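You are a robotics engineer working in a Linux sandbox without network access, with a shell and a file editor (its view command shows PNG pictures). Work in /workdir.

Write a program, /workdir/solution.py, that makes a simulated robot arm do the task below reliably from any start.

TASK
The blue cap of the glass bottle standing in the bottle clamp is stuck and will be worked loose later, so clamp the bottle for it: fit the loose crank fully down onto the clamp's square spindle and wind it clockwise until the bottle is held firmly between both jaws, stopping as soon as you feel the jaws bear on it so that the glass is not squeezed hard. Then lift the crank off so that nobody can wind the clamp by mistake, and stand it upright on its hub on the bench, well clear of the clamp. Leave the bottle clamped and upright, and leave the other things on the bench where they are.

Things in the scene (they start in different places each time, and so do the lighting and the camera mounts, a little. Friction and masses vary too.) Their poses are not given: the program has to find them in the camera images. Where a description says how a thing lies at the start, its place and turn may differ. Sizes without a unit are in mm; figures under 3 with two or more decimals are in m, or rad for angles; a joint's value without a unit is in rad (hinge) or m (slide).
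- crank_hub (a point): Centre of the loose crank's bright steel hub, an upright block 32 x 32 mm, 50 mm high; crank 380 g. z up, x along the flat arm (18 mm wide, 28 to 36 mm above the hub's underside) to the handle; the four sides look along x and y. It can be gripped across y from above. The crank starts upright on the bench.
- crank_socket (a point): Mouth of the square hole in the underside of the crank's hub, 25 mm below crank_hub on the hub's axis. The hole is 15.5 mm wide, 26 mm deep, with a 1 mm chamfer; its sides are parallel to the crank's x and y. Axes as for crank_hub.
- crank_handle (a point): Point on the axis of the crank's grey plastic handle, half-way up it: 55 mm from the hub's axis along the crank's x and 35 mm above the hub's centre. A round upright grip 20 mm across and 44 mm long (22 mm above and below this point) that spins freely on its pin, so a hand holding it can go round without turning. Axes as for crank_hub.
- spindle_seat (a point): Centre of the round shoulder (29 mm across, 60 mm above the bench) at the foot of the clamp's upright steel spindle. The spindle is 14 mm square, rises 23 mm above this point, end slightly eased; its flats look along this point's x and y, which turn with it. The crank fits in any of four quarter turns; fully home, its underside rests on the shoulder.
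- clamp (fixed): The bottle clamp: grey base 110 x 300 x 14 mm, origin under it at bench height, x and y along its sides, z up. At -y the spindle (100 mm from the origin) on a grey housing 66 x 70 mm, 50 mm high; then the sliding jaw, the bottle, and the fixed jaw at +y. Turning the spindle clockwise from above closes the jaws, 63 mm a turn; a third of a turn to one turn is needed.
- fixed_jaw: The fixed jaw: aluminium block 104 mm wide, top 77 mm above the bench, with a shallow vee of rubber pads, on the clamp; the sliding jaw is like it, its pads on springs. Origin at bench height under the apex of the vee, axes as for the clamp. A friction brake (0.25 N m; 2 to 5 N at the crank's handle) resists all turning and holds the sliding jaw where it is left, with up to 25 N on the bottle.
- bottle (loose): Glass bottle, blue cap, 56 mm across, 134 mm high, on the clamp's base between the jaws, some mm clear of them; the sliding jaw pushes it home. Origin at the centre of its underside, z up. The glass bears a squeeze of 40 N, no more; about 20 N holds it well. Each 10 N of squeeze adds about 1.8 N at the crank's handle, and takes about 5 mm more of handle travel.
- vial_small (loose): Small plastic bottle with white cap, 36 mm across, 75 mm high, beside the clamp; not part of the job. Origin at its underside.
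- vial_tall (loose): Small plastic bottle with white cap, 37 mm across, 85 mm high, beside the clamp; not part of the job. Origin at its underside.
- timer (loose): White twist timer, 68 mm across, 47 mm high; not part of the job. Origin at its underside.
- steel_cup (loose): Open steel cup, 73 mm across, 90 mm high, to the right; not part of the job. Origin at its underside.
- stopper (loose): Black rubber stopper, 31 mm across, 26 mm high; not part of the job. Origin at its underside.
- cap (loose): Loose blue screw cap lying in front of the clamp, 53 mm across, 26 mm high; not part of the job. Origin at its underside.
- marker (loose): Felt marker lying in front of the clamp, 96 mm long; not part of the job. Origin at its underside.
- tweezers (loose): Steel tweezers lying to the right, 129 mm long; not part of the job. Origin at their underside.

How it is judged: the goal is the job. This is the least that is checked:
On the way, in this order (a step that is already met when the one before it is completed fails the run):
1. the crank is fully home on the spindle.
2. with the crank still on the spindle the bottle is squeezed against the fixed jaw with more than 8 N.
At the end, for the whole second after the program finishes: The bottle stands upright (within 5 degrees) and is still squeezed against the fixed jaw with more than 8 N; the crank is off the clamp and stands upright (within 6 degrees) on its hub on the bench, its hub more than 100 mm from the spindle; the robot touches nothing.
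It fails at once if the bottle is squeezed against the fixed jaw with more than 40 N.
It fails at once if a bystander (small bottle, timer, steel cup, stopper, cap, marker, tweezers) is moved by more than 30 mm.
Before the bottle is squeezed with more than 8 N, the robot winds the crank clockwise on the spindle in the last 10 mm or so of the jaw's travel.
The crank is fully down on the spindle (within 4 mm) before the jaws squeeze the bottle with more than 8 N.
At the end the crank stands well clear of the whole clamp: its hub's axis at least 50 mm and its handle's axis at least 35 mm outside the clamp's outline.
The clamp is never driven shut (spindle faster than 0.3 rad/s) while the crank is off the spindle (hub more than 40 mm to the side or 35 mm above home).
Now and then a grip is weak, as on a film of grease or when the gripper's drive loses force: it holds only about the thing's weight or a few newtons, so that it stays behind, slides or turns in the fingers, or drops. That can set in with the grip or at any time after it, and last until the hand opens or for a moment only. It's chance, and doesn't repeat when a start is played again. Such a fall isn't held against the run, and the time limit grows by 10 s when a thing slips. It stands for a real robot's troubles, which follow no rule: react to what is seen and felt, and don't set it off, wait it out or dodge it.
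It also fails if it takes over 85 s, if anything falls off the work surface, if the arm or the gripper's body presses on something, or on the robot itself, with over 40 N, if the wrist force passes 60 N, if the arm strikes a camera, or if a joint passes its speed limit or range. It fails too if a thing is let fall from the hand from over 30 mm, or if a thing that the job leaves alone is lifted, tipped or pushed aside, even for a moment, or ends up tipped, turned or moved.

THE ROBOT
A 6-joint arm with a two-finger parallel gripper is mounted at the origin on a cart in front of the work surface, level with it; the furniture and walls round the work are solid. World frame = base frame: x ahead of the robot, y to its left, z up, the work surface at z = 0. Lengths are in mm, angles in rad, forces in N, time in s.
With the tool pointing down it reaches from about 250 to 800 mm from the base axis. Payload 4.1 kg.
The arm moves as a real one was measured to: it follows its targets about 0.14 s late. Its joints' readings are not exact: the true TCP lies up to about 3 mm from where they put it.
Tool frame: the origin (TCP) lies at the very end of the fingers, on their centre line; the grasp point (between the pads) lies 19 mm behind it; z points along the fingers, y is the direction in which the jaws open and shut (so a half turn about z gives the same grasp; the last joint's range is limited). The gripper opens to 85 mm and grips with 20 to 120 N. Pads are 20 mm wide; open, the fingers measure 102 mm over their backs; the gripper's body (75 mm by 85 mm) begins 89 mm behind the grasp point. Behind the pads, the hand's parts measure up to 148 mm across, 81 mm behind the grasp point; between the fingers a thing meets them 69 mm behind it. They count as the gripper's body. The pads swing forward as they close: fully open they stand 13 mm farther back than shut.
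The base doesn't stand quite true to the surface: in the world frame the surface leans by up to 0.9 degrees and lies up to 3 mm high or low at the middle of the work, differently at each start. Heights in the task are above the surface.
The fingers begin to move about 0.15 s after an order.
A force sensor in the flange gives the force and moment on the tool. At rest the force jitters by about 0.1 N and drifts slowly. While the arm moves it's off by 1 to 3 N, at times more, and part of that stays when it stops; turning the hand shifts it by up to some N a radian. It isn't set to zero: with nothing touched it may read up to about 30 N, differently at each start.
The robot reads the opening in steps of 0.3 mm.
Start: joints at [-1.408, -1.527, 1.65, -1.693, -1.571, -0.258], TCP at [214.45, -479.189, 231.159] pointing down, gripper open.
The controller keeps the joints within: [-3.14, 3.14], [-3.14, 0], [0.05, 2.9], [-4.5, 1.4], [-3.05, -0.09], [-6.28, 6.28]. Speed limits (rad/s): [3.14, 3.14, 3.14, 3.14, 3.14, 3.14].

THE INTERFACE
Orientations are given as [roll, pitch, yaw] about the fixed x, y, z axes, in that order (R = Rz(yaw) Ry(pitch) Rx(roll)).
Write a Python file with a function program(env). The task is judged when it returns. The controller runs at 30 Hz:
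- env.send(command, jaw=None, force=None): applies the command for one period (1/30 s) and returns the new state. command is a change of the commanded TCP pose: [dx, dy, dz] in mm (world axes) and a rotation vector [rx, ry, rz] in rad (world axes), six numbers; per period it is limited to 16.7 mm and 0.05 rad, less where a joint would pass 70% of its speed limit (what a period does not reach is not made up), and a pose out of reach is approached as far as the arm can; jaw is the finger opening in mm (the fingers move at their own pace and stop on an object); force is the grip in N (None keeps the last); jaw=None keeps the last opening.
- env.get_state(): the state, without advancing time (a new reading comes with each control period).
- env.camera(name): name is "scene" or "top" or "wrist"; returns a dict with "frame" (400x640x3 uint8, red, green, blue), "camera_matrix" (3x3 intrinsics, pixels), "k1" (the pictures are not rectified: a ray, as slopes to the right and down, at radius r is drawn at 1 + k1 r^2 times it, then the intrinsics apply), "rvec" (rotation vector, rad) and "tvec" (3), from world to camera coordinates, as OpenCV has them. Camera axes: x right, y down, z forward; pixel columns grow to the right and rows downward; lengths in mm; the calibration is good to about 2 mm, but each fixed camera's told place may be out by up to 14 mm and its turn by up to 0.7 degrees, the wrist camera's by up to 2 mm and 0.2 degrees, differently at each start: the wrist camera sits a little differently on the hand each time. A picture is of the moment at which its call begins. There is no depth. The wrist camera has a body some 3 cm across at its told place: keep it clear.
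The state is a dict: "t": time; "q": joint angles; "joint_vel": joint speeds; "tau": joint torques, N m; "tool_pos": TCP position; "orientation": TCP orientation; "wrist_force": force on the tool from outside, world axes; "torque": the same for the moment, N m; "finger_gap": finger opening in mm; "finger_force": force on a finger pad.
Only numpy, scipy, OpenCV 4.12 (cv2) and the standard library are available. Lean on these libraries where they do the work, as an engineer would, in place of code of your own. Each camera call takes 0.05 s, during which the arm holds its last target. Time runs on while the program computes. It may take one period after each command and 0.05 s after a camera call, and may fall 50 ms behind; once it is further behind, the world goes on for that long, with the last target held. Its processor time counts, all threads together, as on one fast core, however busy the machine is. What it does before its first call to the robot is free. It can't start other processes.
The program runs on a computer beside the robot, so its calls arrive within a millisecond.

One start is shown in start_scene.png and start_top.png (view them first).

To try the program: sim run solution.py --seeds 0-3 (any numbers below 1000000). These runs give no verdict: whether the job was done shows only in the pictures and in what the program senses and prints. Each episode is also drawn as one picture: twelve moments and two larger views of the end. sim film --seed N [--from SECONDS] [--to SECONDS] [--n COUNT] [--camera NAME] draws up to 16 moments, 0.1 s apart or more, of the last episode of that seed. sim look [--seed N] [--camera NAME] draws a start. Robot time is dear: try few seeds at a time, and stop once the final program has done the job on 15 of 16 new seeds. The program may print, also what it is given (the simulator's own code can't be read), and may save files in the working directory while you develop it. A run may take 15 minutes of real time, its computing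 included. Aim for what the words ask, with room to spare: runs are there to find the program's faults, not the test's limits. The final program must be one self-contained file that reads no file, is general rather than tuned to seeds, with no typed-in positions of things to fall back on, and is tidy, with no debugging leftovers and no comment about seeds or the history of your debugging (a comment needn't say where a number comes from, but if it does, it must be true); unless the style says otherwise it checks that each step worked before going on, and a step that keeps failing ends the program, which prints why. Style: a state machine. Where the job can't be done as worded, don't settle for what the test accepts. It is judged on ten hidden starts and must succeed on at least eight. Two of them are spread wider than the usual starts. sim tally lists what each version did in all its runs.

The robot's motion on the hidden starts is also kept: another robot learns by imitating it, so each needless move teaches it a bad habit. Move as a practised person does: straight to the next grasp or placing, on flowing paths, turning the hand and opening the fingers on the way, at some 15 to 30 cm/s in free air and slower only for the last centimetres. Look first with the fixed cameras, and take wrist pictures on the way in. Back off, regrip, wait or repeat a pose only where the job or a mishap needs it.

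View /workdir/start_scene.png

View /workdir/start_top.png

```bash
cd /workdir; ls -la; sim --help; sim run --help; sim look --help; sim film --help; nproc; python3 -c "import cv2,scipy,numpy;print(cv2.__version__,scipy.__version__,numpy.__version__)"; pip list 2>/dev/null
```

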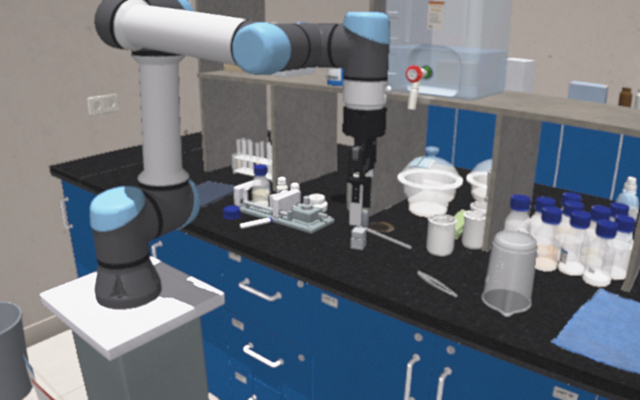

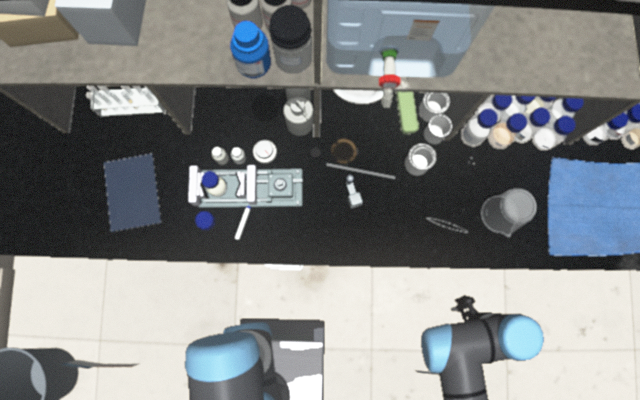

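```text
total 768
drwxr-xr-x  3 agent agent   4096 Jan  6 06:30 .
drwxr-xr-x 23 root  root    4096 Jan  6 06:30 ..
drwxr-xr-x  2 agent agent   4096 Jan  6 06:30 pics
-rw-r--r--  1 agent agent 350981 Jan  1  1970 start_scene.png
-rw-r--r--  1 agent agent 419986 Jan  1  1970 start_top.png
usage: sim [-h] {run,look,film,tally} ...

positional arguments:
  {run,look,film,tally}

options:
  -h, --help            show this help message and exit
usage: sim run [-h] [--seeds SEEDS] [--film] program

positional arguments:
  program

options:
  -h, --help     show this help message and exit
  --seeds SEEDS
  --film
usage: sim look [-h] [--seed SEED] [--camera CAMERA]

options:
  -h, --help       show this help message and exit
  --seed SEED
  --camera CAMERA
usage: sim film [-h] [--seed SEED] [--from START] [--to STOP] [--n N]
                [--camera CAMERA]

options:
  -h, --help       show this help message and exit
  --seed SEED
  --from START
  --to STOP
  --n N
  --camera CAMERA
4
4.12.0 1.16.1 2.3.5
```

```bash
cd /workdir; mkdir -p d; cat > p0.py <<'E'
import numpy as np, cv2, pickle, time, os
def program(env):
    s=env.get_state(); print(s)
    out={'s':s}
    for n in ['scene','top','wrist']:
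        c=env.camera(n); out[n]=c
        print(n,{k:v for k,v in c.items() if k!='frame'})
        R=cv2.Rodrigues(np.array(c['rvec'],float))[0]; print(-R.T@np.array(c['tvec']).ravel(), R)
    k=len([f for f in os.listdir('d') if f.startswith('start')])
    pickle.dump(out,open(f'd/start{k}.pkl','wb'))
E
sim run p0.py --seeds 0-1; ls d pics; sim look --seed 2 --camera top; sim tally
```

```text
seed 0: ran (1.56 s, 0.11 s of it while the program computed)
  peaks (forces smoothed over 0.04 s; joint_speed as a share of its limit): {'wrist_N': 0.04, 'joint_speed': 0.0}
  printed:
    {'t': 0.0, 'q': array([-1.408104, -1.527096,  1.649604, -1.6932  , -1.5708  , -0.258108]), 'joint_vel': array([ 0.00045306, -0.00021932, -0.00038018, -0.00071997, -0.000312  ,
            0.00013483]), 'tau': array([-1.36190737e-01, -2.45953385e+01, -2.29870265e+01, -2.55064939e+00,
           -1.41975713e-02,  8.89423268e-03]), 'tool_pos': array([ 214.44762785, -479.18913554,  231.15471583]), 'orientation': array([-3.14156958e+00,  1.01808525e-04, -1.14999600e+00]), 'wrist_force': array([  6.46054167,  12.19126224, -20.40595331]), 'torque': array([ 0.38791268, -0.03016634,  0.10567494]), 'finger_force': 0.0, 'finger_gap': 85.39799999999998}
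    scene {'camera_matrix': array([[536.35203339,   0.        , 323.41951978],
           [  0.        , 536.35203339, 208.57042939],
           [  0.        ,   0.        ,   1.        ]]), 'k1': -0.17936407904075907, 'rvec': array([ 1.74082111, -0.89602963,  0.57304279]), 'tvec': array([-450.74255974,  202.74949688, 1171.73255988])}
    [ -534.52710734 -1005.25152598   566.55409854] [[ 0.60525889 -0.79483057 -0.04365831]
     [-0.293752   -0.17204338 -0.94027168]
     [ 0.73984555  0.58193251 -0.33761386]]
    top {'camera_matrix': array([[489.94811373,   0.        , 316.55760438],
           [  0.        , 489.94811373, 195.44858314],
           [  0.        ,   0.        ,   1.        ]]), 'k1': -0.09075261973392641, 'rvec': array([ 2.10163931, -2.12456928,  0.20466272]), 'tvec': array([-110.99319863,  579.30344498, 1316.63015623])}
    [ 305.03677589 -125.22116777 1404.52809309] [[-0.01005443 -0.99991794 -0.00793912]
     [-0.9800151   0.01143109 -0.19859438]
     [ 0.19866883  0.00578371 -0.98004961]]
    wrist {'camera_matrix': array([[309.36093799,   0.        , 321.81207966],
           [  0.        , 309.36093799, 200.27445286],
           [  0.        ,   0.        ,   1.        ]]), 'k1': -0.0620749344019778, 'rvec': array([-0.64195355,  3.00738574,  0.33626465]), 'tvec': array([ 20.8157895 , 482.17730921, 540.16772765])}
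    [ 260.53667504 -529.48881134  420.08531065] [[-0.91276383 -0.40848425  0.00167781]
     [-0.39802595  0.89030322  0.22121374]
     [-0.09185609  0.20124809 -0.97522391]]
seed 1: ran (1.45 s)
  peaks (forces smoothed over 0.04 s; joint_speed as a share of its limit): {'wrist_N': 0.02, 'joint_speed': 0.0}
  printed:
    {'t': 0.0, 'q': array([-1.408104, -1.527096,  1.649604, -1.6932  , -1.5708  , -0.258096]), 'joint_vel': array([ 9.43097694e-05,  2.11900525e-04, -2.76806297e-05, -3.30843376e-04,
            1.44595444e-03,  2.63251598e-04]), 'tau': array([ 3.21099575e-01, -2.49130659e+01, -2.29451055e+01, -2.53524047e+00,
            3.32770132e-02,  2.08727614e-02]), 'tool_pos': array([ 214.44762785, -479.18913554,  231.15471583]), 'orientation': array([-3.14156958e+00,  1.01808801e-04, -1.15000800e+00]), 'wrist_force': array([  1.75307062, -11.78334883,  -5.26629666]), 'torque': array([0.03478591, 0.00796185, 0.00660899]), 'finger_force': 0.0, 'finger_gap': 85.39799999999998}
    scene {'camera_matrix': array([[536.35203339,   0.        , 323.41951978],
           [  0.        , 536.35203339, 208.57042939],
           [  0.        ,   0.        ,   1.        ]]), 'k1': -0.17936407904075907, 'rvec': array([ 1.76939925, -0.87373105,  0.59003939]), 'tvec': array([-452.37358574,  198.73922572, 1144.11948861])}
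    [-507.92963032 -979.30149984  579.76254464] [[ 0.61492984 -0.78847733 -0.01283691]
     [-0.28265595 -0.20518683 -0.93701866]
     [ 0.73618401  0.57982917 -0.34904331]]
    top {'camera_matrix': array([[489.94811373,   0.        , 316.55760438],
           [  0.        , 489.94811373, 195.44858314],
           [  0.        ,   0.        ,   1.        ]]), 'k1': -0.09075261973392641, 'rvec': array([ 2.11536079, -2.15561679,  0.17689363]), 'tvec': array([-112.55042781,  538.60033981, 1323.59585437])}
    [ 311.84577416 -120.0228518  1393.91916507] [[-0.01875427 -0.99982346 -0.00114985]
     [-0.98626021  0.01868862 -0.16413879]
     [ 0.1641313  -0.00194425 -0.98643659]]
    wrist {'camera_matrix': array([[309.36093799,   0.        , 321.81207966],
           [  0.        , 309.36093799, 200.27445286],
           [  0.        ,   0.        ,   1.        ]]), 'k1': -0.0620749344019778, 'rvec': array([-0.64195326,  3.00738578,  0.33626481]), 'tvec': array([ 20.81498928, 482.17720126, 540.1675637 ])}
    [ 260.53580618 -529.48909875  420.08511289] [[-0.9127639  -0.40848408  0.00167781]
     [-0.39802577  0.89030327  0.22121384]
     [-0.09185609  0.2012482  -0.97522388]]
2 run
d:
start0.pkl
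start1.pkl

pics:
picture: /workdir/pics/look_1.png
version 1, p0.py: 2 runs, on seeds 0-1; peak wrist force 0 N, highest fall 0 mm, largest shift of a thing to be left alone 0 mm
The program as it stands hasn't run.
```

```bash
cd /workdir; cat > v.py <<'E'
import pickle,cv2,numpy as np
ims=[]
for k in (0,1):
    d=pickle.load(open(f'd/start{k}.pkl','rb'))
    t=d['top']['frame'][110:270,160:480]; s=d['scene']['frame'][140:300,180:500]
    ims.append(np.hstack([cv2.resize(x,None,fx=3,fy=3,interpolation=cv2.INTER_CUBIC) for x in (t,s)]))
cv2.imwrite('a.png',np.vstack(ims)[...,::-1])
cv2.imwrite('b.png',d['wrist']['frame'][...,::-1])
E
python3 v.py; python3 -c "
import cv2;print(cv2.imread('pics/look_1.png').shape)"
```

View /workdir/a.png

View /workdir/b.png

View /workdir/pics/look_1.png

```text
(400, 640, 3)
```

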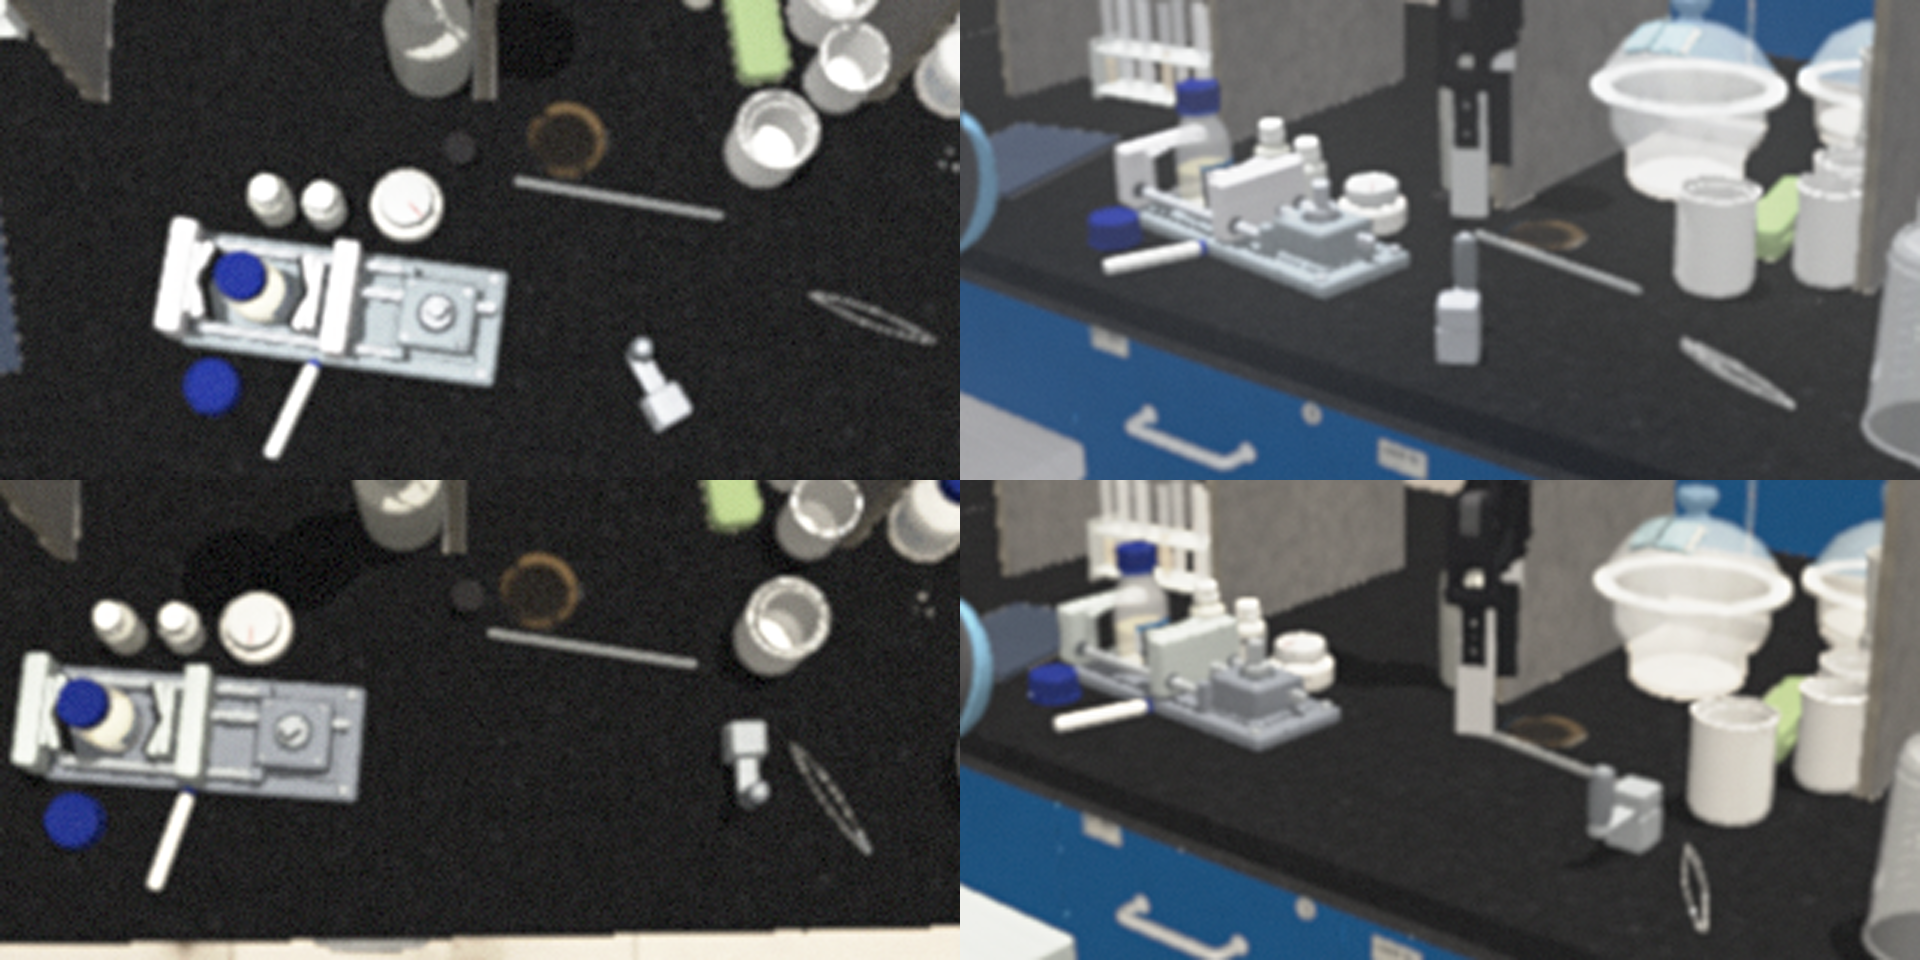

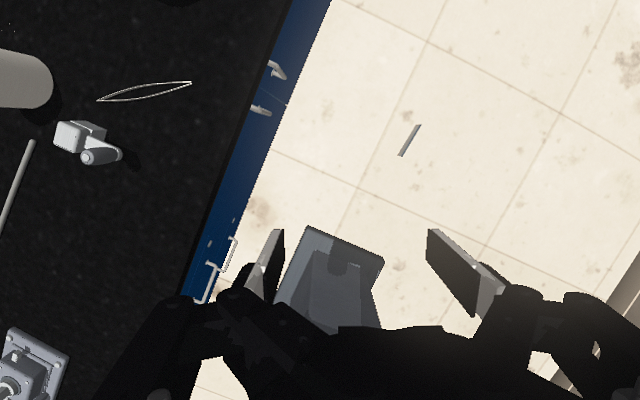

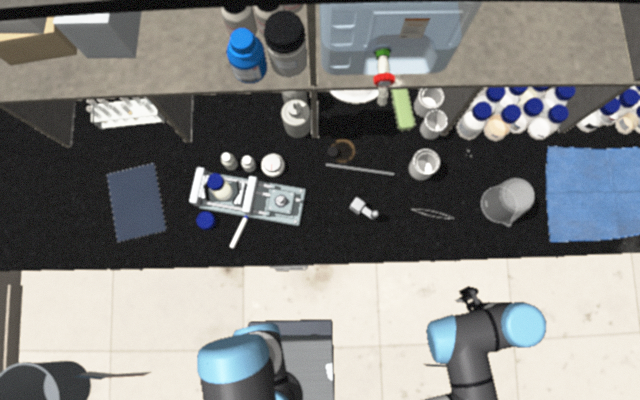

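```bash
cd /workdir; mkdir -p looks; for s in $(seq 2 25); do p=$(sim look --seed $s --camera top | awk '{print $2}'); cp $p looks/top$s.png; done; python3 -c "
import cv2,numpy as np
ims=[cv2.resize(cv2.imread(f'looks/top{s}.png')[100:280,150:490],None,fx=1.45,fy=1.45) for s in range(2,26)]
cv2.imwrite('a.png',np.vstack([np.hstack(ims[i:i+4]) for i in range(0,24,4)]))"; sim tally
```

View /workdir/a.png

```text
version 1, p0.py: 2 runs, on seeds 0-1; peak wrist force 0 N, highest fall 0 mm, largest shift of a thing to be left alone 0 mm
The program as it stands hasn't run.
```

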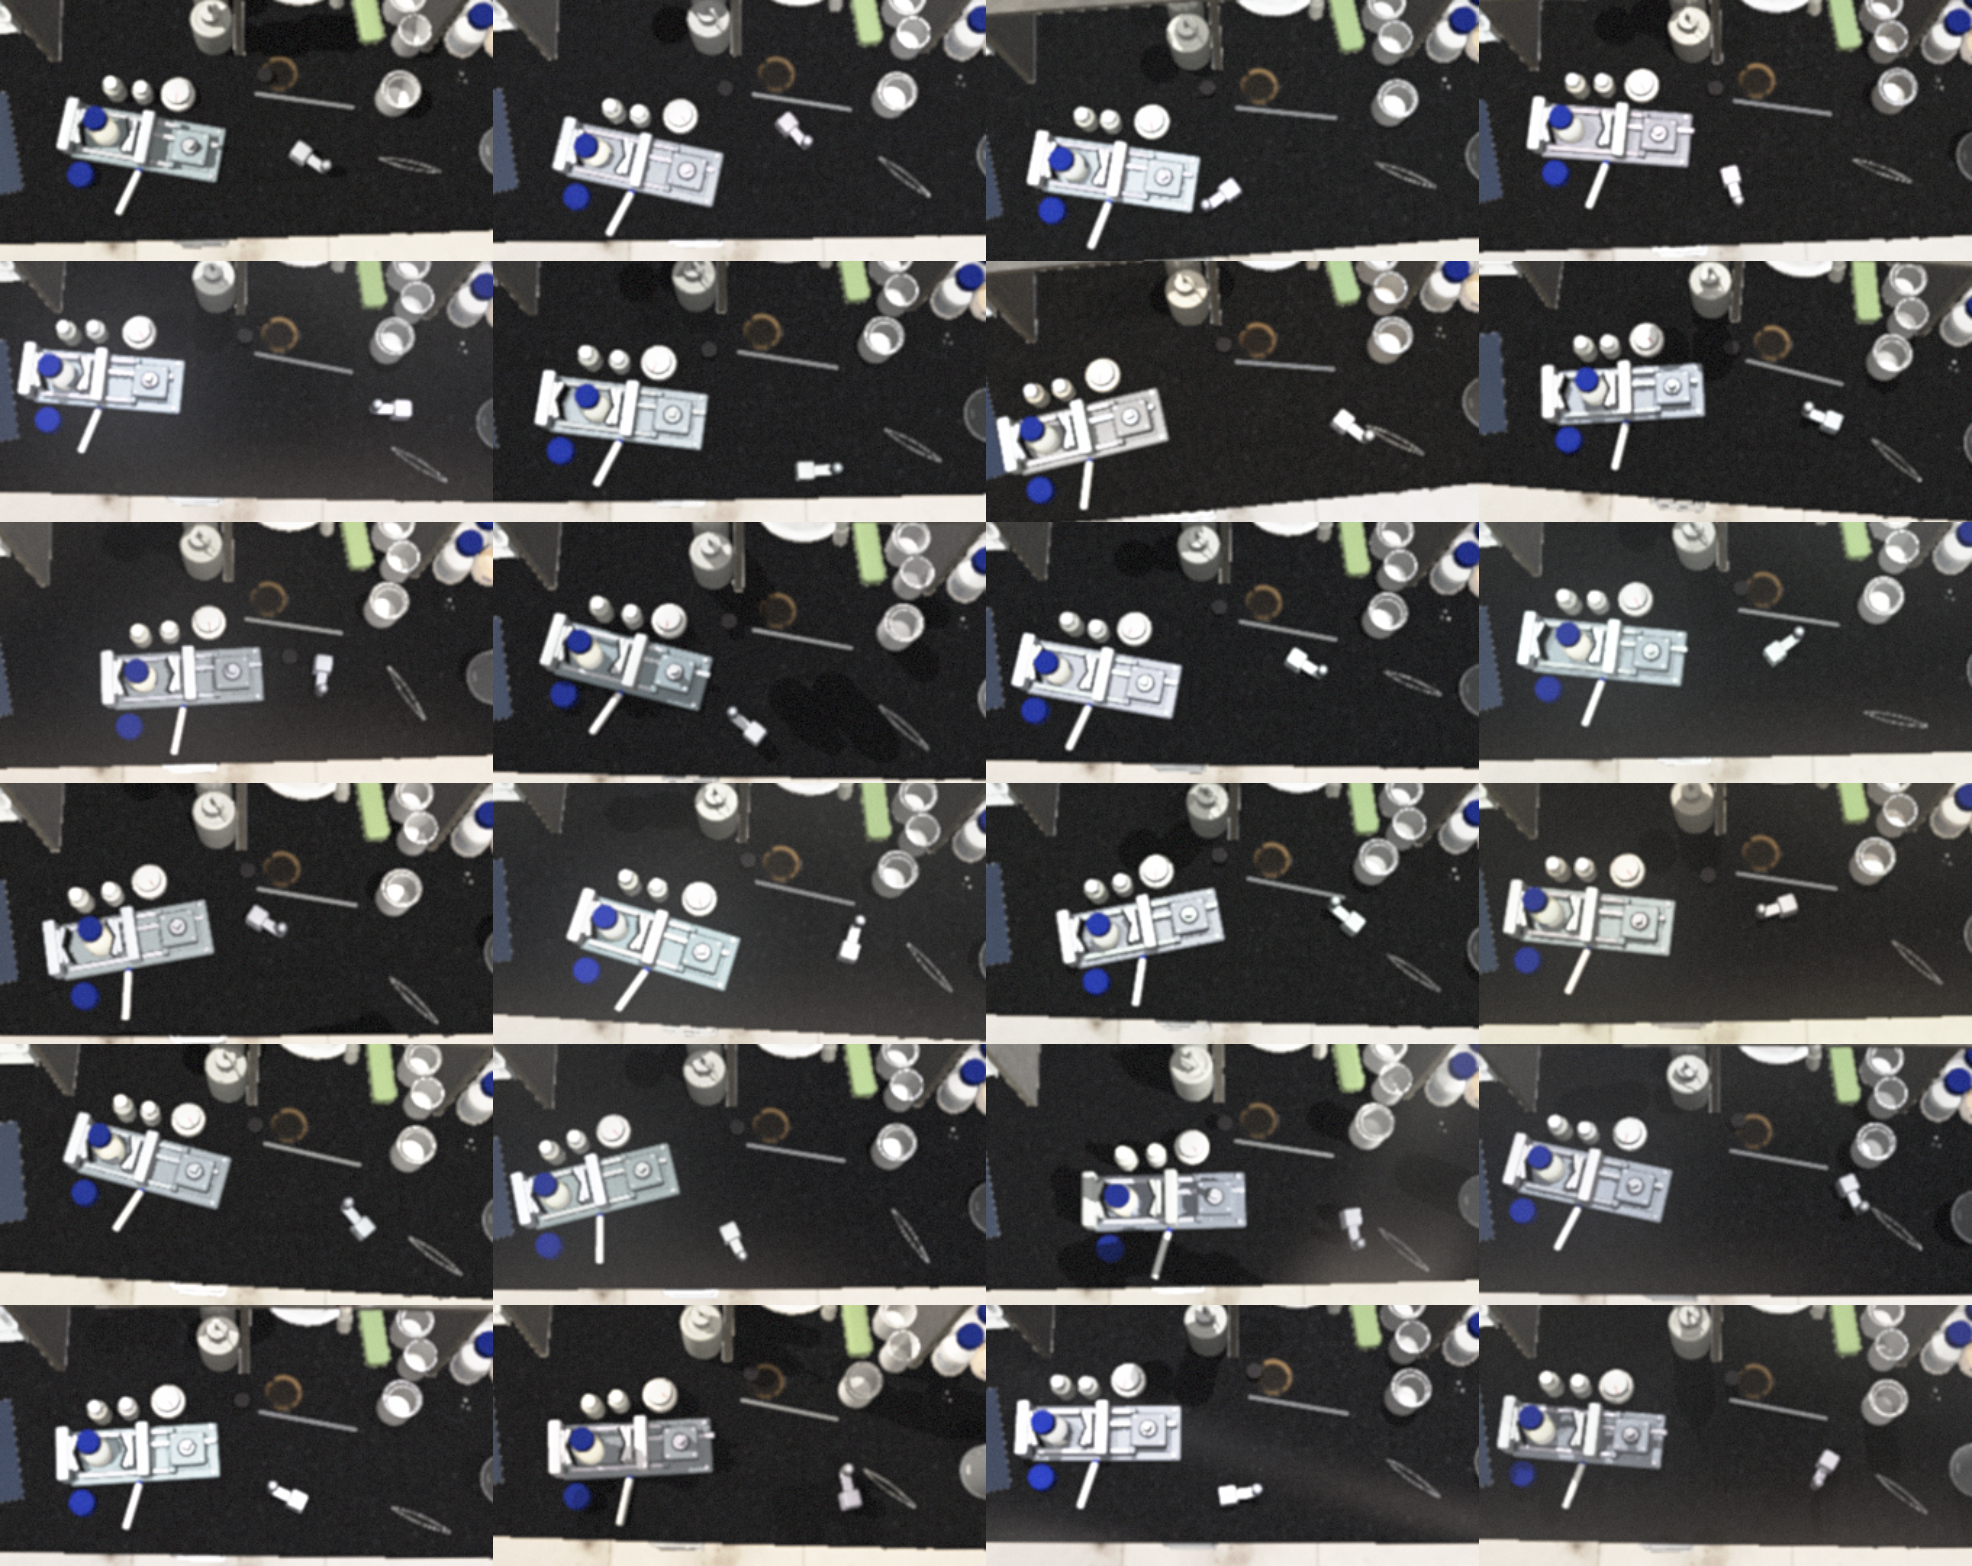

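```bash
cd /workdir; cat > g.py <<'E'
import pickle,cv2,numpy as np
def proj(c,P):
    R=cv2.Rodrigues(np.array(c['rvec'],float))[0]; X=P@R.T+np.ravel(c['tvec']); u=X[...,:2]/X[...,2:]
    u=u*(1+c['k1']*(u**2).sum(-1,keepdims=True)); K=c['camera_matrix']
    return u*K[0,0]+K[:2,2]
def ray(c,px):
    K=c['camera_matrix']; R=cv2.Rodrigues(np.array(c['rvec'],float))[0]
    u=cv2.undistortPoints(np.array([[px]],float),K,np.array([c['k1'],0,0,0])).ravel()
    d=R.T@np.r_[u,1]; return -R.T@np.ravel(c['tvec']),d/np.linalg.norm(d)
def tri(*a):
    A=0;b=0
    for c,px in a:
        o,d=ray(c,px);M=np.eye(3)-np.outer(d,d);A=A+M;b=b+M@o
    return np.linalg.solve(A,b)
def ortho(c,z,x0,x1,y0,y1,s):
    X,Y=np.meshgrid(np.arange(x1,x0,-s),np.arange(y1,y0,-s),indexing='ij')
    m=proj(c,np.stack([X,Y,X*0+z],-1)).astype(np.float32)
    return cv2.remap(c['frame'],m,None,cv2.INTER_CUBIC)
E
cat > v.py <<'E'
from g import *
d=pickle.load(open('d/start0.pkl','rb'))
o=ortho(d['top'],0,300,1000,-700,500,0.75)
for x in range(300,1000,100): cv2.line(o,(0,int((1000-x)/.75)),(2000,int((1000-x)/.75)),(255,0,0),1); cv2.putText(o,str(x),(0,int((1000-x)/.75)),0,.6,(255,255,0))
for y in range(-700,500,100): cv2.line(o,(int((500-y)/.75),0),(int((500-y)/.75),2000),(255,0,0),1); cv2.putText(o,str(y),(int((500-y)/.75),20),0,.6,(255,255,0))
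cv2.imwrite('a.png',o[...,::-1])
cv2.imwrite('b.png',np.vstack([cv2.resize(d[k]['frame'],None,fx=2,fy=2) for k in('top','scene')])[...,::-1])
E
python3 v.py
```

View /workdir/a.png

View /workdir/b.png

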